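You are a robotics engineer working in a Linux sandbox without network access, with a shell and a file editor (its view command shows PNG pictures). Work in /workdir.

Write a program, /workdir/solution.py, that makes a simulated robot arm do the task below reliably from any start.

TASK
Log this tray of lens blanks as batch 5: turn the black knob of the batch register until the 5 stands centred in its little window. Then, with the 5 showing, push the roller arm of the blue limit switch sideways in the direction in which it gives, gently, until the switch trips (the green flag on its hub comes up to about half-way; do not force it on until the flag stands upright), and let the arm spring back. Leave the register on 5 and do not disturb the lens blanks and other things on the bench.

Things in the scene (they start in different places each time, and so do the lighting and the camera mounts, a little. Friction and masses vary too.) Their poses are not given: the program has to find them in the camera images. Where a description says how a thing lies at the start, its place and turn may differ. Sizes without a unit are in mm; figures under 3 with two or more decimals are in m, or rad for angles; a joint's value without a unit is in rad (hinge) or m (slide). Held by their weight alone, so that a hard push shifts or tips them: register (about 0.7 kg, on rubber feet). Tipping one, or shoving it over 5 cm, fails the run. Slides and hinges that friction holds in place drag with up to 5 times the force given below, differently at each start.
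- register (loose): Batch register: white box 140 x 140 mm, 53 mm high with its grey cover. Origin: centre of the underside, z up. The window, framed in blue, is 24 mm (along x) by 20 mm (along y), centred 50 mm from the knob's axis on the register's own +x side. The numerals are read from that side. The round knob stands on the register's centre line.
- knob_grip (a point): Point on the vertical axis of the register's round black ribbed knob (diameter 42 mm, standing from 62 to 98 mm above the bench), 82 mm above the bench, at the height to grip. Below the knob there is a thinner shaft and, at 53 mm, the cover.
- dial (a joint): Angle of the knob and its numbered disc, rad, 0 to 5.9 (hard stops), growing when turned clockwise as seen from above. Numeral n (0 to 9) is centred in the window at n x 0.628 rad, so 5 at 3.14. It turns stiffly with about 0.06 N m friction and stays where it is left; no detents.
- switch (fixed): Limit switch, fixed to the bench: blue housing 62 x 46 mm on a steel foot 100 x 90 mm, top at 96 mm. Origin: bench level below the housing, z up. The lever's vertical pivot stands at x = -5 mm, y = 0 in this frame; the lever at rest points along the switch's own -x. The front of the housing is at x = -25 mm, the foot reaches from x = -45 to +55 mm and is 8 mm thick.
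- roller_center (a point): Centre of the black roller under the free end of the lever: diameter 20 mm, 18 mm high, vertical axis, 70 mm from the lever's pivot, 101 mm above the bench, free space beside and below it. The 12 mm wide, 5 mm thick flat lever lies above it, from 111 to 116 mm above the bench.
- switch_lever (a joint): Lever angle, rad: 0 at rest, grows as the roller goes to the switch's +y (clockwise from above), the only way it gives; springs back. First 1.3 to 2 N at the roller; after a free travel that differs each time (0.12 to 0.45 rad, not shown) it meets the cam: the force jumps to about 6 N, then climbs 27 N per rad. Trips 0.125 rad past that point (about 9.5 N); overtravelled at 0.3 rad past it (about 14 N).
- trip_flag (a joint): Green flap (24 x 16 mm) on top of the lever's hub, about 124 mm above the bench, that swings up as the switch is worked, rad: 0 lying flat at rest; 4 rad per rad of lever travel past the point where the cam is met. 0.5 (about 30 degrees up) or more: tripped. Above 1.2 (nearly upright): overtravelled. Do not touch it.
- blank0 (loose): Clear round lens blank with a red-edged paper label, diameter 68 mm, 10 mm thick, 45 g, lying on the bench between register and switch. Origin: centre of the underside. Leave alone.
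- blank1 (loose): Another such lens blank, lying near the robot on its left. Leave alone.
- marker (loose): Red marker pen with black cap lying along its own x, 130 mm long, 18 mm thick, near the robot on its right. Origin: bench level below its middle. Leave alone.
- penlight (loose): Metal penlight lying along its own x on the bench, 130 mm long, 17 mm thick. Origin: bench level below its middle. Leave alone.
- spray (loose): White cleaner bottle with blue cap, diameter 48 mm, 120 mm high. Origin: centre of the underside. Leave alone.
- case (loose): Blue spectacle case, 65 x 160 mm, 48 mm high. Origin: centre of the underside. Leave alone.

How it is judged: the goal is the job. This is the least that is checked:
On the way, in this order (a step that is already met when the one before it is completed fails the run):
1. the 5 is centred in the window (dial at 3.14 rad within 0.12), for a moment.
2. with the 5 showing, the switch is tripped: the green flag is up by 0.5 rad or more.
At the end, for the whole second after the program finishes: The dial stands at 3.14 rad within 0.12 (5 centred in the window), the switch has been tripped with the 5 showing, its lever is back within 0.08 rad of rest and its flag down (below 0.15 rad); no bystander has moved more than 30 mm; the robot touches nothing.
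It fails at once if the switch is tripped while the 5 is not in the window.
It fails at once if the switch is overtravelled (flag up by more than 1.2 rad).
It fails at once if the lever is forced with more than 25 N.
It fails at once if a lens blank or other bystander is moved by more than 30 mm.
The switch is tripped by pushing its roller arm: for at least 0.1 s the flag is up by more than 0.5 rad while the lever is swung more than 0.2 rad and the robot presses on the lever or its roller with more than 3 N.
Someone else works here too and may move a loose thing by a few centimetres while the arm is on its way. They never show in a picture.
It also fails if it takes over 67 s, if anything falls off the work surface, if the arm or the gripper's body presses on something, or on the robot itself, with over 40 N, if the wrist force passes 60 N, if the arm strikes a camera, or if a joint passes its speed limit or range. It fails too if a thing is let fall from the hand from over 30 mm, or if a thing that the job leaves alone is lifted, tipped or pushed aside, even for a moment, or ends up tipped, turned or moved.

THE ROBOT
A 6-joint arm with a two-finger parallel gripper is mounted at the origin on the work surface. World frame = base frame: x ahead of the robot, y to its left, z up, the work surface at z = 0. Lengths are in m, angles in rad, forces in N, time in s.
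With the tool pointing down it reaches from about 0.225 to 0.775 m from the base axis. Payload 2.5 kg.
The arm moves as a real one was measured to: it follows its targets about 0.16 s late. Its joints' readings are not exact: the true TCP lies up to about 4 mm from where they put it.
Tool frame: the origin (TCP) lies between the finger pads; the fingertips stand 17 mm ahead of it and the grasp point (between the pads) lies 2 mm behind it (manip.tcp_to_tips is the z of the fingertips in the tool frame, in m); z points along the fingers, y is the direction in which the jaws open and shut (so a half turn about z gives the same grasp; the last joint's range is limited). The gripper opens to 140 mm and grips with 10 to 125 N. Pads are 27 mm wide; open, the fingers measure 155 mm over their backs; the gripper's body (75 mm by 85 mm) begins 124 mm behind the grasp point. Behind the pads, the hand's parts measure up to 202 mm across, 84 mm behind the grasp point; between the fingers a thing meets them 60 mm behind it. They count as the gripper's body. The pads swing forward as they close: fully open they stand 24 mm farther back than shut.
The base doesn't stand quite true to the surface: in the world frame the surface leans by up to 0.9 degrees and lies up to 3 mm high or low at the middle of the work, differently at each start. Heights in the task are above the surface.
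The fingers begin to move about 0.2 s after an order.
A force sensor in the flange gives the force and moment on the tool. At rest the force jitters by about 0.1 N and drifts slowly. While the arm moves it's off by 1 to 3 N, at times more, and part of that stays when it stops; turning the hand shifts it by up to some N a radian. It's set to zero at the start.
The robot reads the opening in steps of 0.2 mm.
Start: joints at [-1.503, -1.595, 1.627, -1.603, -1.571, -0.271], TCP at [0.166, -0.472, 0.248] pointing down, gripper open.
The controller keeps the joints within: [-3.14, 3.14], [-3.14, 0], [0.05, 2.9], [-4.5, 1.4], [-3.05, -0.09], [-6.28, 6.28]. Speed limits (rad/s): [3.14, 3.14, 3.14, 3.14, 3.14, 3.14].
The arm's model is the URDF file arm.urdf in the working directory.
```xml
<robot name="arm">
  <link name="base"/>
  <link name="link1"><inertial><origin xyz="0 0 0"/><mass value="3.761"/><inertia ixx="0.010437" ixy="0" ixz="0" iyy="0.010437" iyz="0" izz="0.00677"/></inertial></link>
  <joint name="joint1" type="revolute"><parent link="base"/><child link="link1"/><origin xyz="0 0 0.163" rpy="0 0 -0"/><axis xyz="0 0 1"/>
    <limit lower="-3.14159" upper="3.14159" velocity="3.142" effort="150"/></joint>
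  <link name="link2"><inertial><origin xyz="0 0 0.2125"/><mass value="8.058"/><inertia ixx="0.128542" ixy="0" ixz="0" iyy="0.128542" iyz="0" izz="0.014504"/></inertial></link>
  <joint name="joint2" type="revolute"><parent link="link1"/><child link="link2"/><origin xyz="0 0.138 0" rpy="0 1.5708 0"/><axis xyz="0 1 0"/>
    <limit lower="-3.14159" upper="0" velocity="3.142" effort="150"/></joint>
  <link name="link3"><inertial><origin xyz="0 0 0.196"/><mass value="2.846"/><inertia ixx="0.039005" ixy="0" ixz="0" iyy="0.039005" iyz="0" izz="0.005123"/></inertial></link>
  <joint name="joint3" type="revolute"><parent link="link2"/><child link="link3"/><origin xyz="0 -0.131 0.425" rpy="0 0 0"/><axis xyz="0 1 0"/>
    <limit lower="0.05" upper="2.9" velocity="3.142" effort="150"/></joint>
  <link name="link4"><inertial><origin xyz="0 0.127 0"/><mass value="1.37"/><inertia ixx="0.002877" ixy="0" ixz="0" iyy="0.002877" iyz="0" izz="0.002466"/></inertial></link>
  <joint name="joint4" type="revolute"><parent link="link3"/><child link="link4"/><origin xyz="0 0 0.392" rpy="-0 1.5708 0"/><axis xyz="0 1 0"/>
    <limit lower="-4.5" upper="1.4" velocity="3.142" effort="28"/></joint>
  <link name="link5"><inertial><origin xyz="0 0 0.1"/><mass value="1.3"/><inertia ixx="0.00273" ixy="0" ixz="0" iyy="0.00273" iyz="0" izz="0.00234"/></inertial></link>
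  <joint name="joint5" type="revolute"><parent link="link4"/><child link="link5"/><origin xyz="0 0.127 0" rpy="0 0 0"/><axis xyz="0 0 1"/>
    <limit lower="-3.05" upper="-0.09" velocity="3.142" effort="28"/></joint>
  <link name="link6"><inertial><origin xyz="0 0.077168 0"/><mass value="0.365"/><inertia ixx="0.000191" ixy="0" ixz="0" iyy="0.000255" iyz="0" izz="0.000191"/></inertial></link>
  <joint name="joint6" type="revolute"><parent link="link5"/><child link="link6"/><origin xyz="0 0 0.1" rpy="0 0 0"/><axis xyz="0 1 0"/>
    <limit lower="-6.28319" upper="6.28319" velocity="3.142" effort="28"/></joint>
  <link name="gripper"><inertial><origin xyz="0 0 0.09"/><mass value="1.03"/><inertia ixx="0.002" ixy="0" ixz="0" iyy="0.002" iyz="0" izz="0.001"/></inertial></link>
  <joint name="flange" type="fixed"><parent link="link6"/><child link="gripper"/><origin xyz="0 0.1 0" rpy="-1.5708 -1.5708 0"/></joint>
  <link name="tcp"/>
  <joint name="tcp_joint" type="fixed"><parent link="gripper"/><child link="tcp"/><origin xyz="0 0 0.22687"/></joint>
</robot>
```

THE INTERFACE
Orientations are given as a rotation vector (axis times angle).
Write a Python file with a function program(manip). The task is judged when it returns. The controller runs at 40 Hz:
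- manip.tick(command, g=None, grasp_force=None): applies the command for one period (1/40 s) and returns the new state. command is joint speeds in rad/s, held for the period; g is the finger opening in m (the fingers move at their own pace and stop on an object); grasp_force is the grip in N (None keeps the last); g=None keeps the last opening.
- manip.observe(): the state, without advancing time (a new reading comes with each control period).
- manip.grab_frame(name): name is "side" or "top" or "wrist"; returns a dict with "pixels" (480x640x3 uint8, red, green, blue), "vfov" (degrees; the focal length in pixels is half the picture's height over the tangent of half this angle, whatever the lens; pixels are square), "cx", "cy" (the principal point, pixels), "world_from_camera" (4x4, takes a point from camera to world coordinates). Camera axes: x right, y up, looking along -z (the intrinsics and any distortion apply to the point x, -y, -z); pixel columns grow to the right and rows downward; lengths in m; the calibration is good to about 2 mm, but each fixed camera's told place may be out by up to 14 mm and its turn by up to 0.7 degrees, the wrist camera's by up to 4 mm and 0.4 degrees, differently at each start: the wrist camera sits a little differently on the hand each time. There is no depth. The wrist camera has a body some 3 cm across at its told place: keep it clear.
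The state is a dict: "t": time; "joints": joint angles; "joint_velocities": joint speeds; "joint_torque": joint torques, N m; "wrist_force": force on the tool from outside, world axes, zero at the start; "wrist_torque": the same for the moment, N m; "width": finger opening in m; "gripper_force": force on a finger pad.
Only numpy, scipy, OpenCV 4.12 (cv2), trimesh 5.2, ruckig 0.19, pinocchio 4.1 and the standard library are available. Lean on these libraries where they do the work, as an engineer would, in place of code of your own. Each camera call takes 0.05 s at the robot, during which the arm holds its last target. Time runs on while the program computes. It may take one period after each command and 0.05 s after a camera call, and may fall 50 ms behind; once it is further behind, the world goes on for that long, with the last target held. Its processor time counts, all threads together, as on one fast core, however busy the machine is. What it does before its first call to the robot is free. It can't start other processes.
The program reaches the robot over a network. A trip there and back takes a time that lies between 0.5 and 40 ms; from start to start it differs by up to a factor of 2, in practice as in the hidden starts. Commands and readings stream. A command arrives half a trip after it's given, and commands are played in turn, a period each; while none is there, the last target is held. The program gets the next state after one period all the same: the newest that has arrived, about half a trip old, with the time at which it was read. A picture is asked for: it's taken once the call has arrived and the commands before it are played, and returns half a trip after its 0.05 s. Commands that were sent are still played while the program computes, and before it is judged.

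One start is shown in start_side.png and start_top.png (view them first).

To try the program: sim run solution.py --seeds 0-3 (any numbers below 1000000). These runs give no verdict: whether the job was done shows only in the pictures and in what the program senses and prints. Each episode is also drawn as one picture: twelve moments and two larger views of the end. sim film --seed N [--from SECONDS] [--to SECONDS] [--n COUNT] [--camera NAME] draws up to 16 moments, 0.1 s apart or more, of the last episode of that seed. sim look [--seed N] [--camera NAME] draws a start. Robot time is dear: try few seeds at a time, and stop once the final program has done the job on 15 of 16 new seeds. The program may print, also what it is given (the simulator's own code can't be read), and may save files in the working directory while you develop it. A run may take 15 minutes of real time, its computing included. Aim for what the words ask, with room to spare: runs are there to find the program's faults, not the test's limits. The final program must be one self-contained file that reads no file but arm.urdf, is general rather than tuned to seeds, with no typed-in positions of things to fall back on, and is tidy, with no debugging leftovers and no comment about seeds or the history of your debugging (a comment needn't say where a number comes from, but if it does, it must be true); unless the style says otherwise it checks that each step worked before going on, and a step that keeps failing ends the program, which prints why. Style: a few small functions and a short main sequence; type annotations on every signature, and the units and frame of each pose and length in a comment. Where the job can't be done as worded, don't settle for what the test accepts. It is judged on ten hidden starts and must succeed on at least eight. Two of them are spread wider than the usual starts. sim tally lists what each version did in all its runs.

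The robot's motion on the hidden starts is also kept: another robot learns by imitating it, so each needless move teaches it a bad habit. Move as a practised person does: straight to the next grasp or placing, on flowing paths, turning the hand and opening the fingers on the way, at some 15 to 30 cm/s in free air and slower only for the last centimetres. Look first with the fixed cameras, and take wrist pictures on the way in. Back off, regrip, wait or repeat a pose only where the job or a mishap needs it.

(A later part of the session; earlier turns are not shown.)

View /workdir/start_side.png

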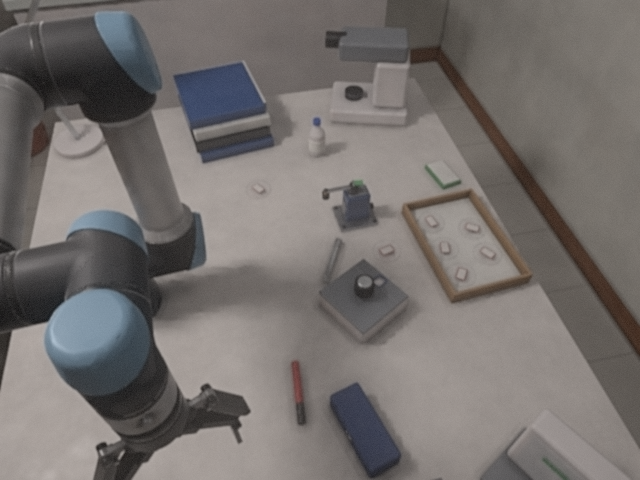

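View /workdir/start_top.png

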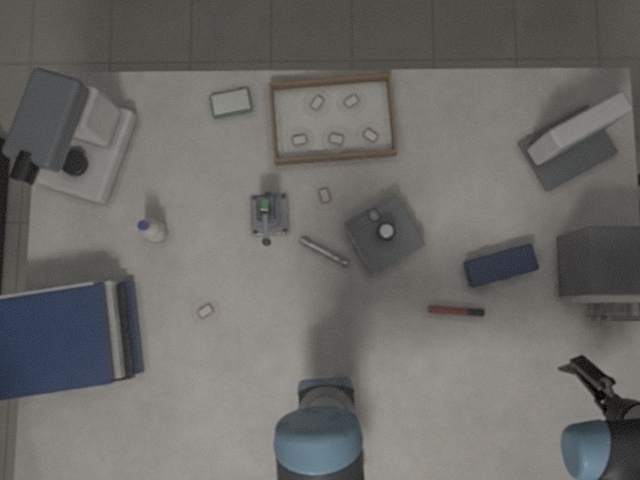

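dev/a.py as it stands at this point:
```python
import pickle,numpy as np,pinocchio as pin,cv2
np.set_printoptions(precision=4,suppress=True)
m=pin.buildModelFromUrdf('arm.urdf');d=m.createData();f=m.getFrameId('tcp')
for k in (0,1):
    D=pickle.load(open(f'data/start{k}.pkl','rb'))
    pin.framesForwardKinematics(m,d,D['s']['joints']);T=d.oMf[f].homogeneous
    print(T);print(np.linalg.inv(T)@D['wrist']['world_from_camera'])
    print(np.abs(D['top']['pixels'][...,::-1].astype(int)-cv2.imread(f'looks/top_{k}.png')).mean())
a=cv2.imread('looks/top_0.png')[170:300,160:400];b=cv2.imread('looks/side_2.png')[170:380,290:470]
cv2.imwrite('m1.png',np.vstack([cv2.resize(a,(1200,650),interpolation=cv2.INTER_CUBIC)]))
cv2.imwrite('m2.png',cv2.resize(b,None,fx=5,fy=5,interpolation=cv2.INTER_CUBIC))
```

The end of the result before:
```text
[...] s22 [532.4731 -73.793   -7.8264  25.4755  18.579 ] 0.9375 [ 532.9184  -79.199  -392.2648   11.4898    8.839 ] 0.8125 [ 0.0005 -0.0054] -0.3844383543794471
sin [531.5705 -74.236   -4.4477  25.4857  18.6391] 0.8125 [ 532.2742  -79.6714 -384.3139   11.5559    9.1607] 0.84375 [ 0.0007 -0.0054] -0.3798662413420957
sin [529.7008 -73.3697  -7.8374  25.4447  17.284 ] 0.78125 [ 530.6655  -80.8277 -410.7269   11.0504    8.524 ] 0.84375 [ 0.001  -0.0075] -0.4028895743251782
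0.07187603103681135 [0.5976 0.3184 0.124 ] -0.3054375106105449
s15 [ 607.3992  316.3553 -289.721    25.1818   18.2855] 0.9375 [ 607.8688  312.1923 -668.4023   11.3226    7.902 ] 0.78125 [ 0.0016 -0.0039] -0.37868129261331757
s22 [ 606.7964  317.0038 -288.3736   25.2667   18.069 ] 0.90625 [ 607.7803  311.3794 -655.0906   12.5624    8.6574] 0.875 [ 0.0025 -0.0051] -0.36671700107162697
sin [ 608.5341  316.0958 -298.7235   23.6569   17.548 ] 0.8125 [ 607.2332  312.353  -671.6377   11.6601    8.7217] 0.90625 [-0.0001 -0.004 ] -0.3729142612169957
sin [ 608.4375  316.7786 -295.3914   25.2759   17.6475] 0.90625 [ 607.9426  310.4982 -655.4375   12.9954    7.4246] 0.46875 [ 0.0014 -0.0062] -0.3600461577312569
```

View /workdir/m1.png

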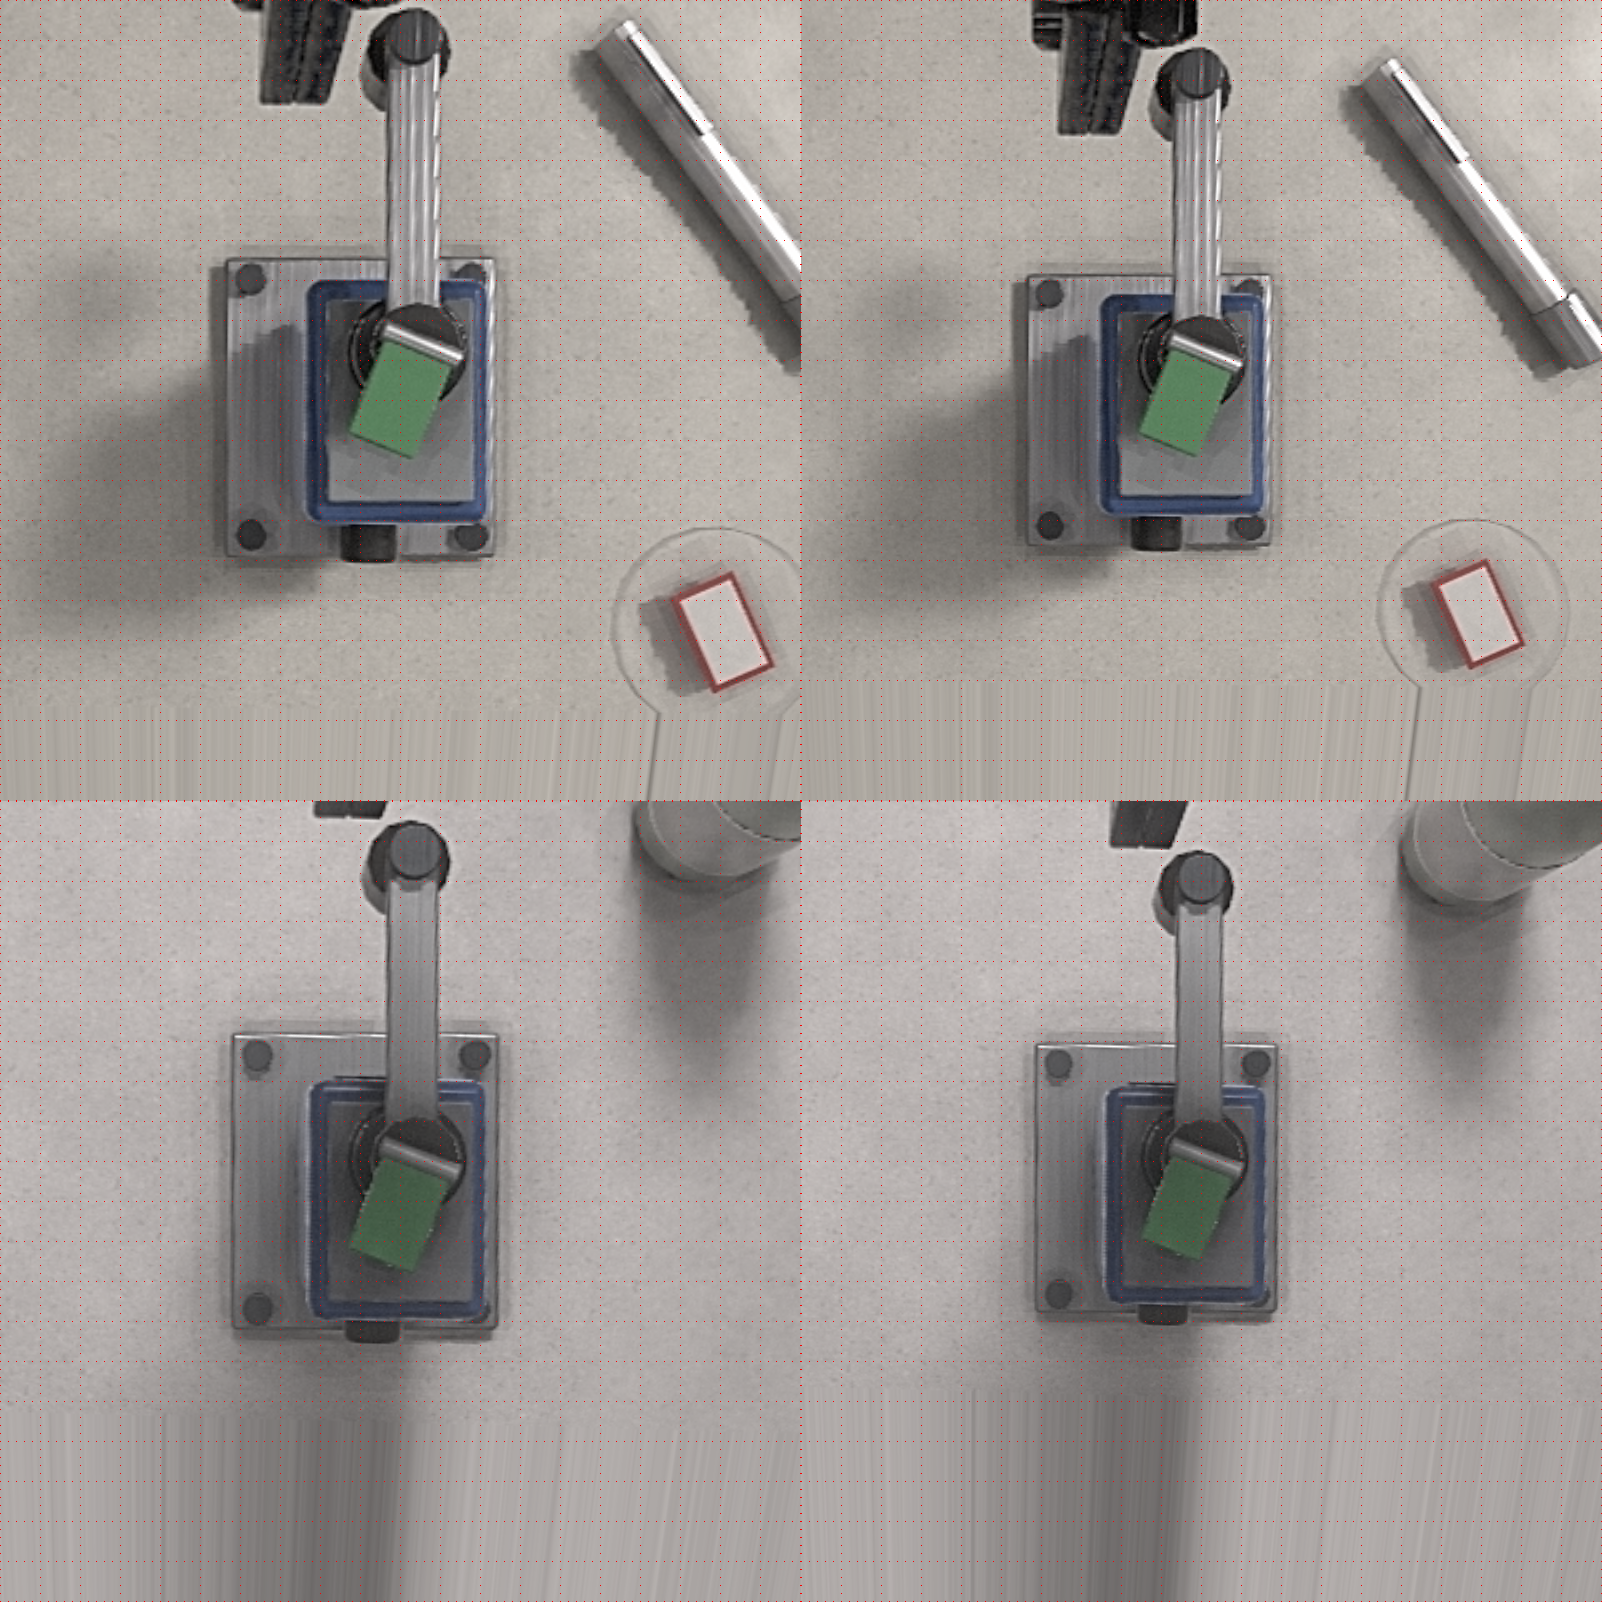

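```bash
cd /workdir; cat > solution.py <<'E'
"""Turn the batch register to 5, then trip the limit switch and let it spring back.

Lengths are in m, angles in rad, forces in N and times in s. A pose is (x, y, z, yaw) in the
world frame. The hand always points down; its pose is that of the TCP and its yaw is the heading
of the tool's x axis, the side on which the wrist camera sits. A thing's pose is the point at
bench level under its knob or pivot, and the heading of its own x axis.
"""
from dataclasses import dataclass
from functools import cached_property
from typing import Any, Callable

import cv2
import numpy as np
import pinocchio as pin
import ruckig
from scipy.optimize import least_squares

Array = np.ndarray

PERIOD = 1 / 40
LAG = 0.2                  # s, from a command until the arm has followed it
TRIES = 3

# Hand, tool frame, m.
PAD_HALF_WIDTH = 0.013
PAD_THICKNESS = 0.0066
OPEN_PAD_Y = 0.0708        # inner faces of the pads, fully open
OPEN_TIP_Z = -0.007        # fingertips, fully open

# Register, own frame, m.
CAP_RADIUS, CAP_Z = 0.015, 0.099                   # metal cap on the knob
WINDOW_X, WINDOW_Z = 0.050, 0.054
WINDOW_HALF = np.array([0.012, 0.010])
FRAME_WIDTH = 0.003
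DISC_Z = 0.048
NUMERAL_PITCH = 0.628      # rad
DIAL_GOAL, DIAL_END = 5 * NUMERAL_PITCH, 5.9       # rad
SEGMENTS = ("abcdef", "bc", "abdeg", "abcdg", "bcfg", "acdfg", "acdefg", "abc", "abcdefg", "abcdfg")
DIAL_STEP = 0.01           # rad, resolution of a reading
DIAL_RADII = np.arange(0.040, 0.0601, 0.0005)

# Switch, own frame with the origin under the pivot, m.
LEVER_LENGTH, ROLLER_RADIUS, ROLLER_TOP = 0.070, 0.010, 0.110
LID_X, LID_Z = 0.011, 0.096                        # grey lid inside the housing's blue rim
LID_HALF = np.array([0.0253, 0.0183])
FLAG_X, FLAG_Z = 0.0135, 0.124                     # centre of the green flap, from its hinge
FLAG_HALF = np.array([0.0115, 0.008])
FLAG_SKEW = -0.38          # rad, heading of the flap against the lever
FLAG_GEAR = 4.0            # rad of flag per rad of lever past the cam

# Motion. Heights are those of the TCP above the bench, m.
TRAVEL_Z, OVER_KNOB_Z, GRIP_Z = 0.19, 0.135, 0.087
OVER_ROLLER_Z, PUSH_Z = 0.150, 0.107
KNOB_OPENING = 0.080       # m
GRIP_FORCE = 30.0          # N
WINDOW_SIGHT = 0.8         # rad the hand may turn from the window with the camera still seeing it
PUSH_HEADING = -0.35       # rad, hand yaw against the switch: pad square to the lever at mid-swing
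CLEAR_OF_ROLLER = -0.17    # rad, lever angle at which the finger would first stand
PUSH_RATE = 0.35           # rad/s of the lever
CAM_FORCE, PUSH_LIMIT = 4.5, 13.0                  # N at the roller
FLAG_GOAL, FLAG_ENOUGH = 0.75, 0.6                 # rad


class StepFailed(Exception):
    """A step of the job could not be done."""


# ---------------------------------------------------------------- geometry

def wrap(angle: float) -> float:
    return (angle + np.pi) % (2 * np.pi) - np.pi


def place(points: Array, pose: Array) -> Array:
    """Points (..., 3) in a thing's frame, in the frame in which its pose (..., 4) is given."""
    x, y, z = np.moveaxis(np.asarray(points, float), -1, 0)
    cos, sin = np.cos(pose[..., 3]), np.sin(pose[..., 3])
    return np.stack([cos * x - sin * y + pose[..., 0], sin * x + cos * y + pose[..., 1],
                     z + pose[..., 2]], axis=-1)


def above(pose: Array, height: float, yaw: float) -> Array:
    """The hand's pose at a height (m) over a thing's origin."""
    return np.array([pose[0], pose[1], pose[2] + height, yaw])


def circle(radius: float, z: float, x: float = 0.0, count: int = 36) -> Array:
    """Short edges (n, 2, 3) running anticlockwise round a level circle about (x, 0, z), m."""
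    angle = np.linspace(0, 2 * np.pi, count, endpoint=False)[:, None] + [-0.01, 0.01]
    return np.stack([x + radius * np.cos(angle), radius * np.sin(angle), z + 0 * angle], axis=-1)


def polyline(corners: list[tuple[float, float, float]]) -> Array:
    """Short edges (n, 2, 3) along a line through corners (m), leaving out the corners."""
    start, end = np.array(corners[:-1])[:, None], np.array(corners[1:])[:, None]
    points = start + np.linspace(0.08, 0.92, 9)[:, None] * (end - start)
    return np.stack([points[:, :-1], points[:, 1:]], axis=2).reshape(-1, 2, 3)


def rectangle(half: Array, z: float, x: float = 0.0) -> Array:
    """Short edges (n, 2, 3) running anticlockwise round a level rectangle about (x, 0, z), m."""
    signs = ((-1, -1), (1, -1), (1, 1), (-1, 1), (-1, -1))
    return polyline([(x + i * half[0], j * half[1], z) for i, j in signs])


# ---------------------------------------------------------------- pictures

@dataclass
class View:
    """A picture with its calibration."""
    pixels: Array
    pose: Array            # 4x4, camera to world, m
    focal: float           # pixels
    centre: Array          # pixels

    @cached_property
    def rgb(self) -> tuple[Array, ...]:
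        return cv2.split(cv2.GaussianBlur(self.pixels.astype(np.float32), (5, 5), 0.7))

    @cached_property
    def grey(self) -> Array:
        return (self.rgb[0] + self.rgb[1] + self.rgb[2]) / 3 + 10

    @cached_property
    def blue(self) -> Array:
        return (self.rgb[2] - self.rgb[0]) / self.grey

    @cached_property
    def green(self) -> Array:
        return (self.rgb[1] - np.maximum(self.rgb[0], self.rgb[2])) / self.grey

    def project(self, points: Array) -> Array:
        """Pixel positions (..., 2) of world points (..., 3)."""
        local = (points - self.pose[:3, 3]) @ self.pose[:3, :3]
        return self.centre + self.focal * local[..., :2] / local[..., 2:] * [-1, 1]

    def at(self, layer: Array, points: Array) -> Array:
        """A layer's values at world points (rows, columns, 3)."""
        return sample(layer, self.project(points))


def sample(layer: Array, pixels: Array) -> Array:
    return cv2.remap(layer, pixels.astype(np.float32), None, cv2.INTER_LINEAR,
                     borderMode=cv2.BORDER_REPLICATE)


def grab(manip: Any, camera: str) -> View:
    frame = manip.grab_frame(camera)
    focal = frame["pixels"].shape[0] / 2 / np.tan(np.radians(frame["vfov"]) / 2)
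    return View(frame["pixels"], np.array(frame["world_from_camera"]), focal,
                np.array([frame["cx"], frame["cy"]]))


def fit_edges(view: View, layer: Array, model: Callable[[Array], Array], guess: Array,
              reaches: tuple[int, ...]) -> tuple[Array, float]:
    """Fit a model's parameters so that its edges lie on steps in a layer of the picture.

    The model gives world edges (n, 2, 3) that have the layer's high side on their left. Each round
    searches across them as far as its reach (pixels). Also returns the share of edges that fit.
    """
    for reach in reaches:
        ends = view.project(model(guess))
        along = ends[:, 1] - ends[:, 0]
        left = along[:, ::-1] * [1, -1] / np.linalg.norm(along, axis=1, keepdims=True)
        offsets = np.arange(-reach - 1, reach + 1.1, 0.25)
        profile = sample(layer, ends.mean(1)[:, None] + offsets[:, None] * left[:, None])
        found = ends.mean(1) + offsets[4 + (profile[:, 8:] - profile[:, :-8]).argmax(1), None] * left

        def misses(parameters: Array) -> Array:
            return ((view.project(model(parameters).mean(1)) - found) * left).sum(1)

        fit = least_squares(misses, guess, loss="cauchy", f_scale=max(0.4, reach / 6),
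                            x_scale="jac", ftol=1e-3, max_nfev=10)
        guess = fit.x
    return guess, float(np.mean(np.abs(fit.fun) < 0.9))


def contrast(view: View, layer: Array, high: Array, low: Array, poses: Array) -> Array:
    """For each pose (n, 4): by how much a layer is higher on one set of edges than on another."""
    high, low = (view.at(layer, place(edges.mean(1), poses[:, None])) for edges in (high, low))
    return np.maximum(high.mean(1) - low.mean(1), 0)


def plan_grid(near: Array, reach: float, z: float, step: float) -> Array:
    """A level square of world points (n, n, 3), m."""
    ticks = np.arange(-reach, reach, step)
    x, y = np.meshgrid(near[0] + ticks, near[1] + ticks, indexing="ij")
    return np.stack([x, y, np.full_like(x, z)], axis=-1)


def peaks(score: Array, grid: Array, count: int) -> Array:
    """The grid points (count, 3) of the highest local maxima, best first."""
    top = score >= cv2.dilate(score, np.ones((9, 9), np.uint8))
    return grid[top][np.argsort(-score[top])[:count]]


def headings(spots: Array, count: int) -> Array:
    """Poses (n, 4) at every one of the spots (m, 3) with yaws all the way round."""
    yaws = np.linspace(-np.pi, np.pi, count, endpoint=False)
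    return np.column_stack([np.repeat(spots, count, axis=0), np.tile(yaws, len(spots))])


# ---------------------------------------------------------------- the register in pictures

def knob_spots(view: View, near: Array, reach: float, count: int) -> Array:
    """Likely origins (count, 3) of the register: under a light cap with black all round it."""
    step = 0.002
    grid = plan_grid(near, reach, near[2] + CAP_Z, step)
    plan = np.log(view.at(view.grey, grid))
    ring = np.round(circle(0.018, 0, count=12).mean(1)[:, :2] / step).astype(int)
    around = np.array([np.roll(plan, shift, axis=(0, 1)) for shift in map(tuple, ring)])
    score = cv2.blur(plan, (7, 7)) - around.mean(0) - around.std(0)
    return peaks(score, grid, count) - [0, 0, CAP_Z]


def window_score(view: View, poses: Array) -> Array:
    """For each register pose (n, 4): how well the window's blue frame shows."""
    return contrast(view, view.blue, rectangle(WINDOW_HALF + FRAME_WIDTH / 2, WINDOW_Z, WINDOW_X),
                    rectangle(WINDOW_HALF + 3 * FRAME_WIDTH, WINDOW_Z, WINDOW_X), poses)


def spot_register(view: View, near: Array, reach: float) -> Array:
    """The register's rough pose from a distant camera."""
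    poses = headings(knob_spots(view, near, reach, 6), 72)
    ring, light = circle(0.018, CAP_Z), np.log(view.grey)
    score = (window_score(view, poses) * contrast(view, light, circle(0.008, CAP_Z), ring, poses)
             * contrast(view, light, circle(0.055, WINDOW_Z), ring, poses))
    return poses[score.argmax()]


def find_knob(view: View, near: Array) -> Array | None:
    """The register's pose with its place measured on the knob's cap; the yaw is kept."""
    cap = circle(CAP_RADIUS, CAP_Z)
    for spot in knob_spots(view, near, 0.11, 2):
        origin, share = fit_edges(view, view.grey, lambda shift: cap + shift, spot, (4, 2))
        if share > 0.6 and abs(origin[2]) < 0.02:
            return np.append(origin, near[3])
    return None


def find_window(view: View, register: Array) -> Array | None:
    """The register's pose measured on the window's frame, given the place of the knob."""
    poses = headings(register[None, :3], 120)
    rough = poses[window_score(view, poses).argmax()]
    frame = rectangle(WINDOW_HALF + FRAME_WIDTH, WINDOW_Z, WINDOW_X)

    def pose(p: Array) -> Array:
        """p is the window's distance from the knob less its nominal one, and its heading."""
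        return np.append(place([p[0], 0, 0], above(register, 0, p[1])), p[1])

    fit, share = fit_edges(view, view.blue, lambda p: place(frame, pose(p)),
                           np.array([0, rough[3]]), (4, 2))
    return pose(fit) if share > 0.7 else None


def polar_points(angles: Array) -> Array:
    """Points (radii, angles, 3) on the numbered disc, register frame, m."""
    radius, angle = np.meshgrid(DIAL_RADII, angles, indexing="ij")
    return np.stack([radius * np.cos(angle), radius * np.sin(angle), 0 * angle + DISC_Z], axis=-1)


def draw_disc(angles: Array) -> Array:
    """Ink (radii, angles), 0 to 1, of the seven-segment numerals with the dial at zero."""
    tall, wide, stroke = 0.007, 0.004, 0.001       # half sizes, m
    bars = {"a": (-tall, 0, 0, wide), "g": (0, 0, 0, wide), "d": (tall, 0, 0, wide),
            "f": (-tall / 2, -wide, tall / 2, 0), "b": (-tall / 2, wide, tall / 2, 0),
            "e": (tall / 2, -wide, tall / 2, 0), "c": (tall / 2, wide, tall / 2, 0)}
    ink = np.zeros((len(DIAL_RADII), len(angles)), np.float32)
    for numeral, names in enumerate(SEGMENTS):
        local = polar_points(angles - numeral * NUMERAL_PITCH)[..., :2] - [WINDOW_X, 0]
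        for bar in (bars[name] for name in names):
            outside = (np.abs(local - bar[:2]) - bar[2:]).max(-1) - stroke
            ink = np.maximum(ink, np.clip(0.5 - outside / 0.0012, 0, 1).astype(np.float32))
    return ink


WINDOW_ANGLES = np.arange(-30, 31) * DIAL_STEP
DISC_INK = draw_disc(np.arange(-30, 31 + round(DIAL_END / DIAL_STEP)) * DIAL_STEP)


def read_dial(view: View, register: Array) -> Array:
    """The dial angles (rad) that agree with what the window shows, the likeliest first."""
    points = polar_points(WINDOW_ANGLES)
    eye = place(view.pose[:3, 3] - register[:3], np.array([0, 0, 0, -register[3]]))
    through = points + (eye - points) * (WINDOW_Z - DISC_Z) / (eye[2] - DISC_Z)
    visible = np.all([np.abs(p[..., :2] - [WINDOW_X, 0]) < WINDOW_HALF - 0.0008
                      for p in (points, through)], axis=(0, 3)).astype(np.float32)
    seen = view.at(view.grey, place(points, register))
    paper = cv2.morphologyEx(seen * visible, cv2.MORPH_CLOSE, np.ones((9, 9), np.uint8))
    ink = np.clip((0.9 - seen / np.maximum(paper, 1)) / 0.45, 0, 1) * visible
    cost = cv2.matchTemplate(DISC_INK, ink, cv2.TM_SQDIFF, mask=visible)[0]
    order = np.argsort(cost)
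    return order[cost[order] < 1.3 * cost.min() + 6] * DIAL_STEP


def is_legible(angles: Array) -> bool:
    return bool(np.ptp(angles) < 0.1)


def next_turn(angles: Array) -> float:
    """The clockwise turn (rad) to the 5 or, if the window can't be read, to a whole numeral."""
    if is_legible(angles):
        return DIAL_GOAL - angles[0]
    numeral = angles[0] / NUMERAL_PITCH
    rounding = np.ceil if angles.max() < DIAL_GOAL else np.floor if angles.min() > DIAL_GOAL else np.round
    return (rounding(numeral) - numeral) * NUMERAL_PITCH


def shows_goal(angles: Array, tolerance: float) -> bool:
    return is_legible(angles) and abs(angles[0] - DIAL_GOAL) < tolerance


# ---------------------------------------------------------------- the switch in pictures

def flag_edges(switch: Array, lever: float, lift: float) -> Array:
    """World edges round the green flap for a lever angle and a flag angle (rad)."""
    x, y, _ = np.moveaxis(FLAG_OUTLINE, -1, 0)
    tilted = np.stack([x * np.cos(lift), y, FLAG_Z + x * np.sin(lift)], axis=-1)
    return place(tilted, switch + [0, 0, 0, FLAG_SKEW - lever])


FLAG_OUTLINE = rectangle(FLAG_HALF, 0, FLAG_X)


def spot_switch(view: View, near: Array, reach: float) -> Array:
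    """The switch's rough pose: a green flap inside a blue rim, with the black roller before it."""
    grid = plan_grid(near, reach, near[2] + FLAG_Z, 0.002)
    poses = headings(peaks(cv2.blur(view.at(view.green, grid), (9, 9)), grid, 4), 120)
    flag = flag_edges(np.zeros(4), 0, 0).mean((0, 1))
    poses[:, :3] = place(-flag, poses)
    rim = rectangle(LID_HALF + 0.0025, LID_Z, LID_X)
    roller, clear = (circle(r, ROLLER_TOP, -LEVER_LENGTH, 12) for r in (0.007, 0.018))
    flap, beside = (circle(r, 0, count=12) + flag for r in (0.004, 0.022))
    score = (contrast(view, view.green, flap, beside, poses)
             * contrast(view, view.blue, rim, clear, poses)
             * contrast(view, np.log(view.grey), clear, roller, poses))
    return poses[score.argmax()]


def find_switch(view: View, near: Array) -> Array | None:
    """The switch's pose measured on the edge of its lid."""
    rough = spot_switch(view, near, 0.08)
    lid = rectangle(LID_HALF, LID_Z, LID_X)
    fit, share = fit_edges(view, -view.blue, lambda p: place(lid, np.insert(p, 2, near[2])),
                           rough[[0, 1, 3]], (5, 2))
    return np.insert(fit, 2, near[2]) if share > 0.6 else None


def read_flag(view: View, switch: Array, lever: float, lift: float) -> tuple[float, float] | None:
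    """The lever's and the flag's angle (rad), starting from the expected ones."""
    def model(p: Array) -> Array:
        return flag_edges(switch + [p[0], p[1], 0, 0], p[2], np.arccos(np.clip(p[3], -1, 1)))

    fit, share = fit_edges(view, view.green, model, np.array([0, 0, lever, np.cos(lift)]), (20, 6, 2))
    return (fit[2], float(np.arccos(np.clip(fit[3], -1, 1)))) if share > 0.6 else None


# ---------------------------------------------------------------- the arm

class Arm:
    """Jerk-limited motion of the downward-pointing hand, and its camera."""

    def __init__(self, manip: Any, model: pin.Model) -> None:
        self.manip, self.model, self.data = manip, model, model.createData()
        self.tcp = model.getFrameId("tcp")
        self.state = manip.observe()
        self.joints = np.array(self.state["joints"])       # as commanded
        self.target = self.pose()                          # as commanded
        self.opening: float | None = None
        self.mount = np.eye(4)                             # true camera to told camera, m
        self.planner, self.plan = ruckig.Ruckig(4, PERIOD), ruckig.InputParameter(4)
        self.plan.current_position = self.target
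        self.plan.max_acceleration, self.plan.max_jerk = [0.8, 0.8, 0.8, 7], [6, 6, 6, 50]
        self.plan.synchronization = ruckig.Synchronization.Phase

    def world_from_tool(self, joints: Array) -> Array:
        pin.framesForwardKinematics(self.model, self.data, joints)
        return self.data.oMf[self.tcp].homogeneous

    def pose(self) -> Array:
        """The hand's measured pose; the yaw counts whole turns."""
        joints = np.array(self.state["joints"])
        return np.append(self.world_from_tool(joints)[:3, 3], joints[0] - joints[5])

    def force(self) -> Array:
        return np.array(self.state["wrist_force"])

    def step(self, target: Array) -> None:
        """Command a pose for one period."""
        rotation = pin.rpy.rpyToMatrix(np.pi, 0.0, target[3])
        joints = self.joints.copy()
        for _ in range(2):
            now = self.world_from_tool(joints)
            error = np.append(target[:3] - now[:3, 3], pin.log3(rotation @ now[:3, :3].T))
            joints += np.linalg.solve(pin.computeFrameJacobian(
                self.model, self.data, joints, self.tcp, pin.LOCAL_WORLD_ALIGNED), error)
        self.state = self.manip.tick((joints - self.joints) / PERIOD, self.opening, GRIP_FORCE)
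        self.joints, self.target = joints, target

    def hold(self, duration: float) -> None:
        for _ in range(round(duration / PERIOD)):
            self.step(self.target)

    def glide(self, goal: Array, speed: float = 0.28, spin: float = 2.0, lead: float = 0.0) -> bool:
        """Move to a pose at up to speed (m/s) and spin (rad/s).

        Returns lead seconds early, still moving, so that the next move blends in. Stops and
        returns False if the hand comes down on something.
        """
        way = np.abs(goal[:3] - self.target[:3]) + 1e-6
        self.plan.max_velocity = [*(speed * np.maximum(way / np.linalg.norm(way), 0.4)), spin]
        self.plan.target_position = goal
        descending, free = goal[2] < self.target[2] - 0.005, self.force()[2]
        out = ruckig.OutputParameter(4)
        self.planner.reset()
        while True:
            self.planner.update(self.plan, out)
            out.pass_to_input(self.plan)
            self.step(np.array(out.new_position))
            if descending and self.force()[2] - free > 10:
                self.restart(self.target)
                return False
            if out.trajectory.duration - out.time <= lead:
                return True

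    def restart(self, pose: Array) -> None:
        """Plan the next move from rest at a pose."""
        self.plan.current_position = pose
        self.plan.current_velocity = self.plan.current_acceleration = [0.0] * 4

    def look(self) -> View:
        view = grab(self.manip, "wrist")
        view.pose = view.pose @ self.mount
        return view

    def calibrate_camera(self) -> None:
        """Correct the wrist camera's told place from the outline of the fully open pads."""
        view = self.look()
        view.pose = told = np.linalg.solve(self.world_from_tool(self.joints), view.pose)
        x, inner, outer = PAD_HALF_WIDTH, OPEN_PAD_Y, OPEN_PAD_Y + PAD_THICKNESS
        tip, root = OPEN_TIP_Z, OPEN_TIP_Z - 0.02
        corners = [(x, -outer, root), (x, -outer, tip), (x, -inner, tip), (-x, -inner, tip), (-x, -inner, root)]
        pads = np.concatenate([polyline(corners), polyline([(a, -b, c) for a, b, c in corners[::-1]])])
        shift, share = fit_edges(view, view.grey, lambda p: place(pads, p), np.zeros(4), (14, 5, 2))
        if share > 0.6:
            seen_from_true = pin.SE3(pin.rpy.rpyToMatrix(0.0, 0.0, shift[3]), shift[:3]).homogeneous
            self.mount = np.linalg.solve(seen_from_true @ told, told)
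        else:
            print("The pads are not clear in the wrist picture; using the camera's told place.")


# ---------------------------------------------------------------- setting the register

def survey_register(arm: Arm, near: Array) -> tuple[Array, Array | None]:
    """From a wrist picture: the register's pose and, if the window is in sight, the dial angles."""
    for _ in range(TRIES):
        view = arm.look()
        register = find_knob(view, near)
        if register is not None:
            break
        arm.glide(np.array(arm.plan.target_position))
        arm.hold(LAG)
    else:
        raise StepFailed("the wrist camera does not find the register's knob")
    window = find_window(view, register)
    if window is None:
        return register, None
    register[3] += wrap(window[3] - register[3])
    return register, read_dial(view, window)


def in_sight(yaw: float, register: Array) -> float:
    """The hand yaw nearest to the given one at which the camera sees the window."""
    return float(np.clip(yaw, register[3] - WINDOW_SIGHT, register[3] + WINDOW_SIGHT))


def read_from_above(arm: Arm, register: Array, height: float, yaw: float) -> tuple[Array, Array]:
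    """Head for a height (m) over the knob and read the window on the way."""
    arm.glide(above(register, height, yaw), lead=0.3)
    for _ in range(TRIES):
        register, angles = survey_register(arm, register)
        if angles is not None:
            return register, angles
        arm.glide(above(register, height, register[3]))
    raise StepFailed("the wrist camera does not find the register's window")


def grip_knob(arm: Arm, register: Array, yaw: float) -> Array:
    """Come down on the knob, following it if it has been moved, and close on it."""
    for _ in range(2 * TRIES):
        arm.glide(above(register, OVER_KNOB_Z, yaw), lead=0.3)
        expected, (register, _) = register, survey_register(arm, register)
        if np.linalg.norm(register[:2] - expected[:2]) > 0.008:
            continue
        if arm.glide(above(register, GRIP_Z, yaw), speed=0.12, lead=0.1):
            register, _ = survey_register(arm, register)
            arm.glide(above(register, GRIP_Z, yaw), speed=0.12, lead=0.2)
            arm.opening = 0.0
            arm.glide(above(register, GRIP_Z, yaw), speed=0.12)
            for _ in range(round(1.0 / PERIOD)):
                arm.hold(PERIOD)
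                if arm.state["gripper_force"] > GRIP_FORCE / 2 and 0.037 < arm.state["width"] < 0.048:
                    return register
            release(arm)
        arm.glide(above(arm.target, register[2] + OVER_KNOB_Z - arm.target[2], yaw))
    raise StepFailed("the knob could not be gripped")


def release(arm: Arm) -> None:
    arm.opening = KNOB_OPENING
    for _ in range(round(1.0 / PERIOD)):
        arm.hold(PERIOD)
        if arm.state["width"] > 0.046:
            return
    raise StepFailed("the fingers do not open")


def turn_knob(arm: Arm, register: Array, angles: Array) -> Array:
    """Turn the gripped knob to the 5, going by the window as long as it is in sight."""
    yaw = arm.target[3]
    for _ in range(2 * TRIES):
        arm.glide(np.append(arm.target[:3], yaw - next_turn(angles)), spin=1.5)
        if abs(arm.target[3] - register[3]) > WINDOW_SIGHT + 0.2:
            break
        yaw = arm.pose()[3]
        register, angles = survey_register(arm, register)
        if angles is None or shows_goal(angles + yaw - arm.target[3], 0.035):
            break
    return register


def set_register(arm: Arm, register: Array) -> Array:
    """Bring the 5 to the middle of the window and check it with the knob let go."""
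    arm.opening = KNOB_OPENING
    register, angles = read_from_above(arm, register, TRAVEL_Z, register[3])
    for _ in range(TRIES):
        if shows_goal(angles, 0.06):
            break
        turn = next_turn(angles)
        register = grip_knob(arm, register, in_sight(arm.target[3] - turn, register) + turn)
        register = turn_knob(arm, register, angles)
        release(arm)
        register, angles = read_from_above(arm, register, OVER_KNOB_Z + 0.025,
                                           in_sight(arm.target[3], register))
    if not shows_goal(angles, 0.06):
        raise StepFailed(f"the 5 is not in the window (dial at about {angles[0]:.2f} rad)")
    print(f"Register set: dial at {angles[0]:.2f} rad.")
    return register


# ---------------------------------------------------------------- tripping the switch

def beside_roller(switch: Array, lever: float, height: float = PUSH_Z) -> Array:
    """The hand's pose at which the back of the shut fingers holds the lever at an angle (rad)."""
    roller = place([-LEVER_LENGTH, 0, height], switch - [0, 0, 0, lever])
    hand = np.append(roller, switch[3] + PUSH_HEADING)
    return np.append(place([-0.002, -ROLLER_RADIUS - PAD_THICKNESS, 0], hand), hand[3])


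def lever_angle(switch: Array, hand: Array) -> float:
    """The lever angle (rad) that goes with a pose of the hand."""
    roller = place([0.002, ROLLER_RADIUS + PAD_THICKNESS, 0], hand)
    return wrap(switch[3] - np.arctan2(switch[1] - roller[1], switch[0] - roller[0]))


def reach_roller(arm: Arm, switch: Array) -> Array:
    """Bring the shut fingers down beside the roller, measuring the switch on the way in."""
    arm.opening = 0.0
    arm.glide(beside_roller(switch, CLEAR_OF_ROLLER, TRAVEL_Z), lead=0.3)
    sightings = 0
    for _ in range(2 + TRIES):
        seen = find_switch(arm.look(), switch)
        if seen is None:
            arm.glide(beside_roller(switch, CLEAR_OF_ROLLER, TRAVEL_Z))
            continue
        switch, sightings = seen, sightings + 1
        if sightings == 2:
            if not arm.glide(beside_roller(switch, CLEAR_OF_ROLLER), speed=0.12):
                raise StepFailed("the fingers met something on the way down beside the roller")
            return switch
        arm.glide(beside_roller(switch, CLEAR_OF_ROLLER, OVER_ROLLER_Z), lead=0.25)
    raise StepFailed("the wrist camera does not find the switch")


def swing(arm: Arm, switch: Array, goal: float, rate: float, free: Array, limit: float) -> bool:
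    """Move along the roller's arc to a lever angle (rad) at a rate (rad/s).

    Returns False as soon as the push passes the limit (N) over the free-air force (world, N).
    """
    angle = lever_angle(switch, arm.target)
    push = place([0, 1, 0], np.array([0, 0, 0, arm.target[3]]))
    forces = [0.0] * 3
    while abs(goal - angle) > 1e-4:
        pace = min(rate, np.sqrt(2 * 2.0 * abs(goal - angle))) * PERIOD
        angle += np.clip(goal - angle, -pace, pace)
        arm.step(beside_roller(switch, angle))
        arm.restart(arm.target)
        forces.append((free - arm.force()) @ push)
        if np.median(forces[-3:]) > limit:
            return False
    return True


def press_lever(arm: Arm, switch: Array, free: Array) -> None:
    """Push the roller to the cam by feel, then on until the flag is seen half-way up."""
    if swing(arm, switch, 0.58, PUSH_RATE, free, CAM_FORCE):
        print("The cam was not felt; going by the flag.")
    goal = min(lever_angle(switch, arm.pose()), 0.45) + FLAG_GOAL / FLAG_GEAR - 0.02
    for _ in range(2 * TRIES):
        swing(arm, switch, goal, PUSH_RATE, free, PUSH_LIMIT)
        arm.hold(LAG)
        goal = lever_angle(switch, arm.target)
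        seen = read_flag(arm.look(), switch, goal, FLAG_GOAL)
        if seen is not None and seen[1] > FLAG_ENOUGH:
            print(f"Switch tripped: flag up by {seen[1]:.2f} rad.")
            return
        if seen is not None:
            goal += (FLAG_GOAL - max(seen[1], 0.25)) / FLAG_GEAR
    raise StepFailed("the flag was not seen to come up")


def trip_switch(arm: Arm, switch: Array) -> None:
    """Trip the switch, let its arm come back with the fingers, and lift the hand clear."""
    switch = reach_roller(arm, switch)
    free = arm.force()
    try:
        press_lever(arm, switch, free)
    finally:
        swing(arm, switch, CLEAR_OF_ROLLER / 2, 3 * PUSH_RATE, free, np.inf)
        arm.glide(beside_roller(switch, CLEAR_OF_ROLLER, OVER_ROLLER_Z + 0.02))
    for _ in range(TRIES):
        seen = read_flag(arm.look(), switch, 0.0, 0.3)
        if seen is not None and abs(seen[0]) < 0.08:
            print(f"Lever back at {seen[0]:.2f} rad.")
            return
        arm.hold(LAG)
    raise StepFailed("the lever was not seen back at rest")


def program(manip: Any) -> None:
    arm = Arm(manip, pin.buildModelFromUrdf("arm.urdf"))
    overview = grab(manip, "top")
    workspace, reach = np.array([0.5, 0.0, 0.0]), 0.48     # world, m: what is searched
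    register = spot_register(overview, workspace, reach)
    switch = spot_switch(overview, workspace, reach)
    arm.calibrate_camera()
    try:
        set_register(arm, register)
        trip_switch(arm, switch)
    except StepFailed as failure:
        print(f"Stopped: {failure}.")
E
cat > dev/t_top.py <<'E'
import sys,time,pickle;sys.path.insert(0,'.')
from solution import *
S=pickle.load(open('data/start1.pkl','rb'))['top']
ims=[]
for s in range(72):
    px=cv2.imread(f'looks/top_{s}.png')[...,::-1].copy()
    v=View(px,S['world_from_camera'],240/np.tan(np.radians(S['vfov'])/2),np.array([S['cx'],S['cy']]))
    t=time.process_time();r=spot_register(v,np.array([.5,0,0]),.48);t1=time.process_time();w=spot_switch(v,np.array([.5,0,0]),.48);t2=time.process_time()
    im=px[...,::-1].copy()
    for pose,a,b in ((r,[0,0,CAP_Z],[.07,0,.054]),(w,[0,0,.12],[-.07,0,.11])):
        A,B=v.project(place(np.array([a,b]),pose)).round().astype(int);cv2.line(im,A,B,(0,255,255),1);cv2.circle(im,A,2,(0,0,255),-1)
    def crop(p):
        u=v.project(p[:3]+[0,0,.08]).round().astype(int);return cv2.getRectSubPix(im,(110,110),tuple(map(float,u)))
    ims.append(np.hstack([crop(r),crop(w)]))
    if s<3:print(t1-t,t2-t1)
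cv2.imwrite('m1.png',np.vstack([np.hstack(ims[r*8:r*8+8]) for r in range(9)]))
E
python dev/t_top.py
```

View /workdir/m1.png

```text
0.54412949 0.04359166799999992
0.09455714799999981 0.026932018000000113
0.08907485499999979 0.030564196000000265
```

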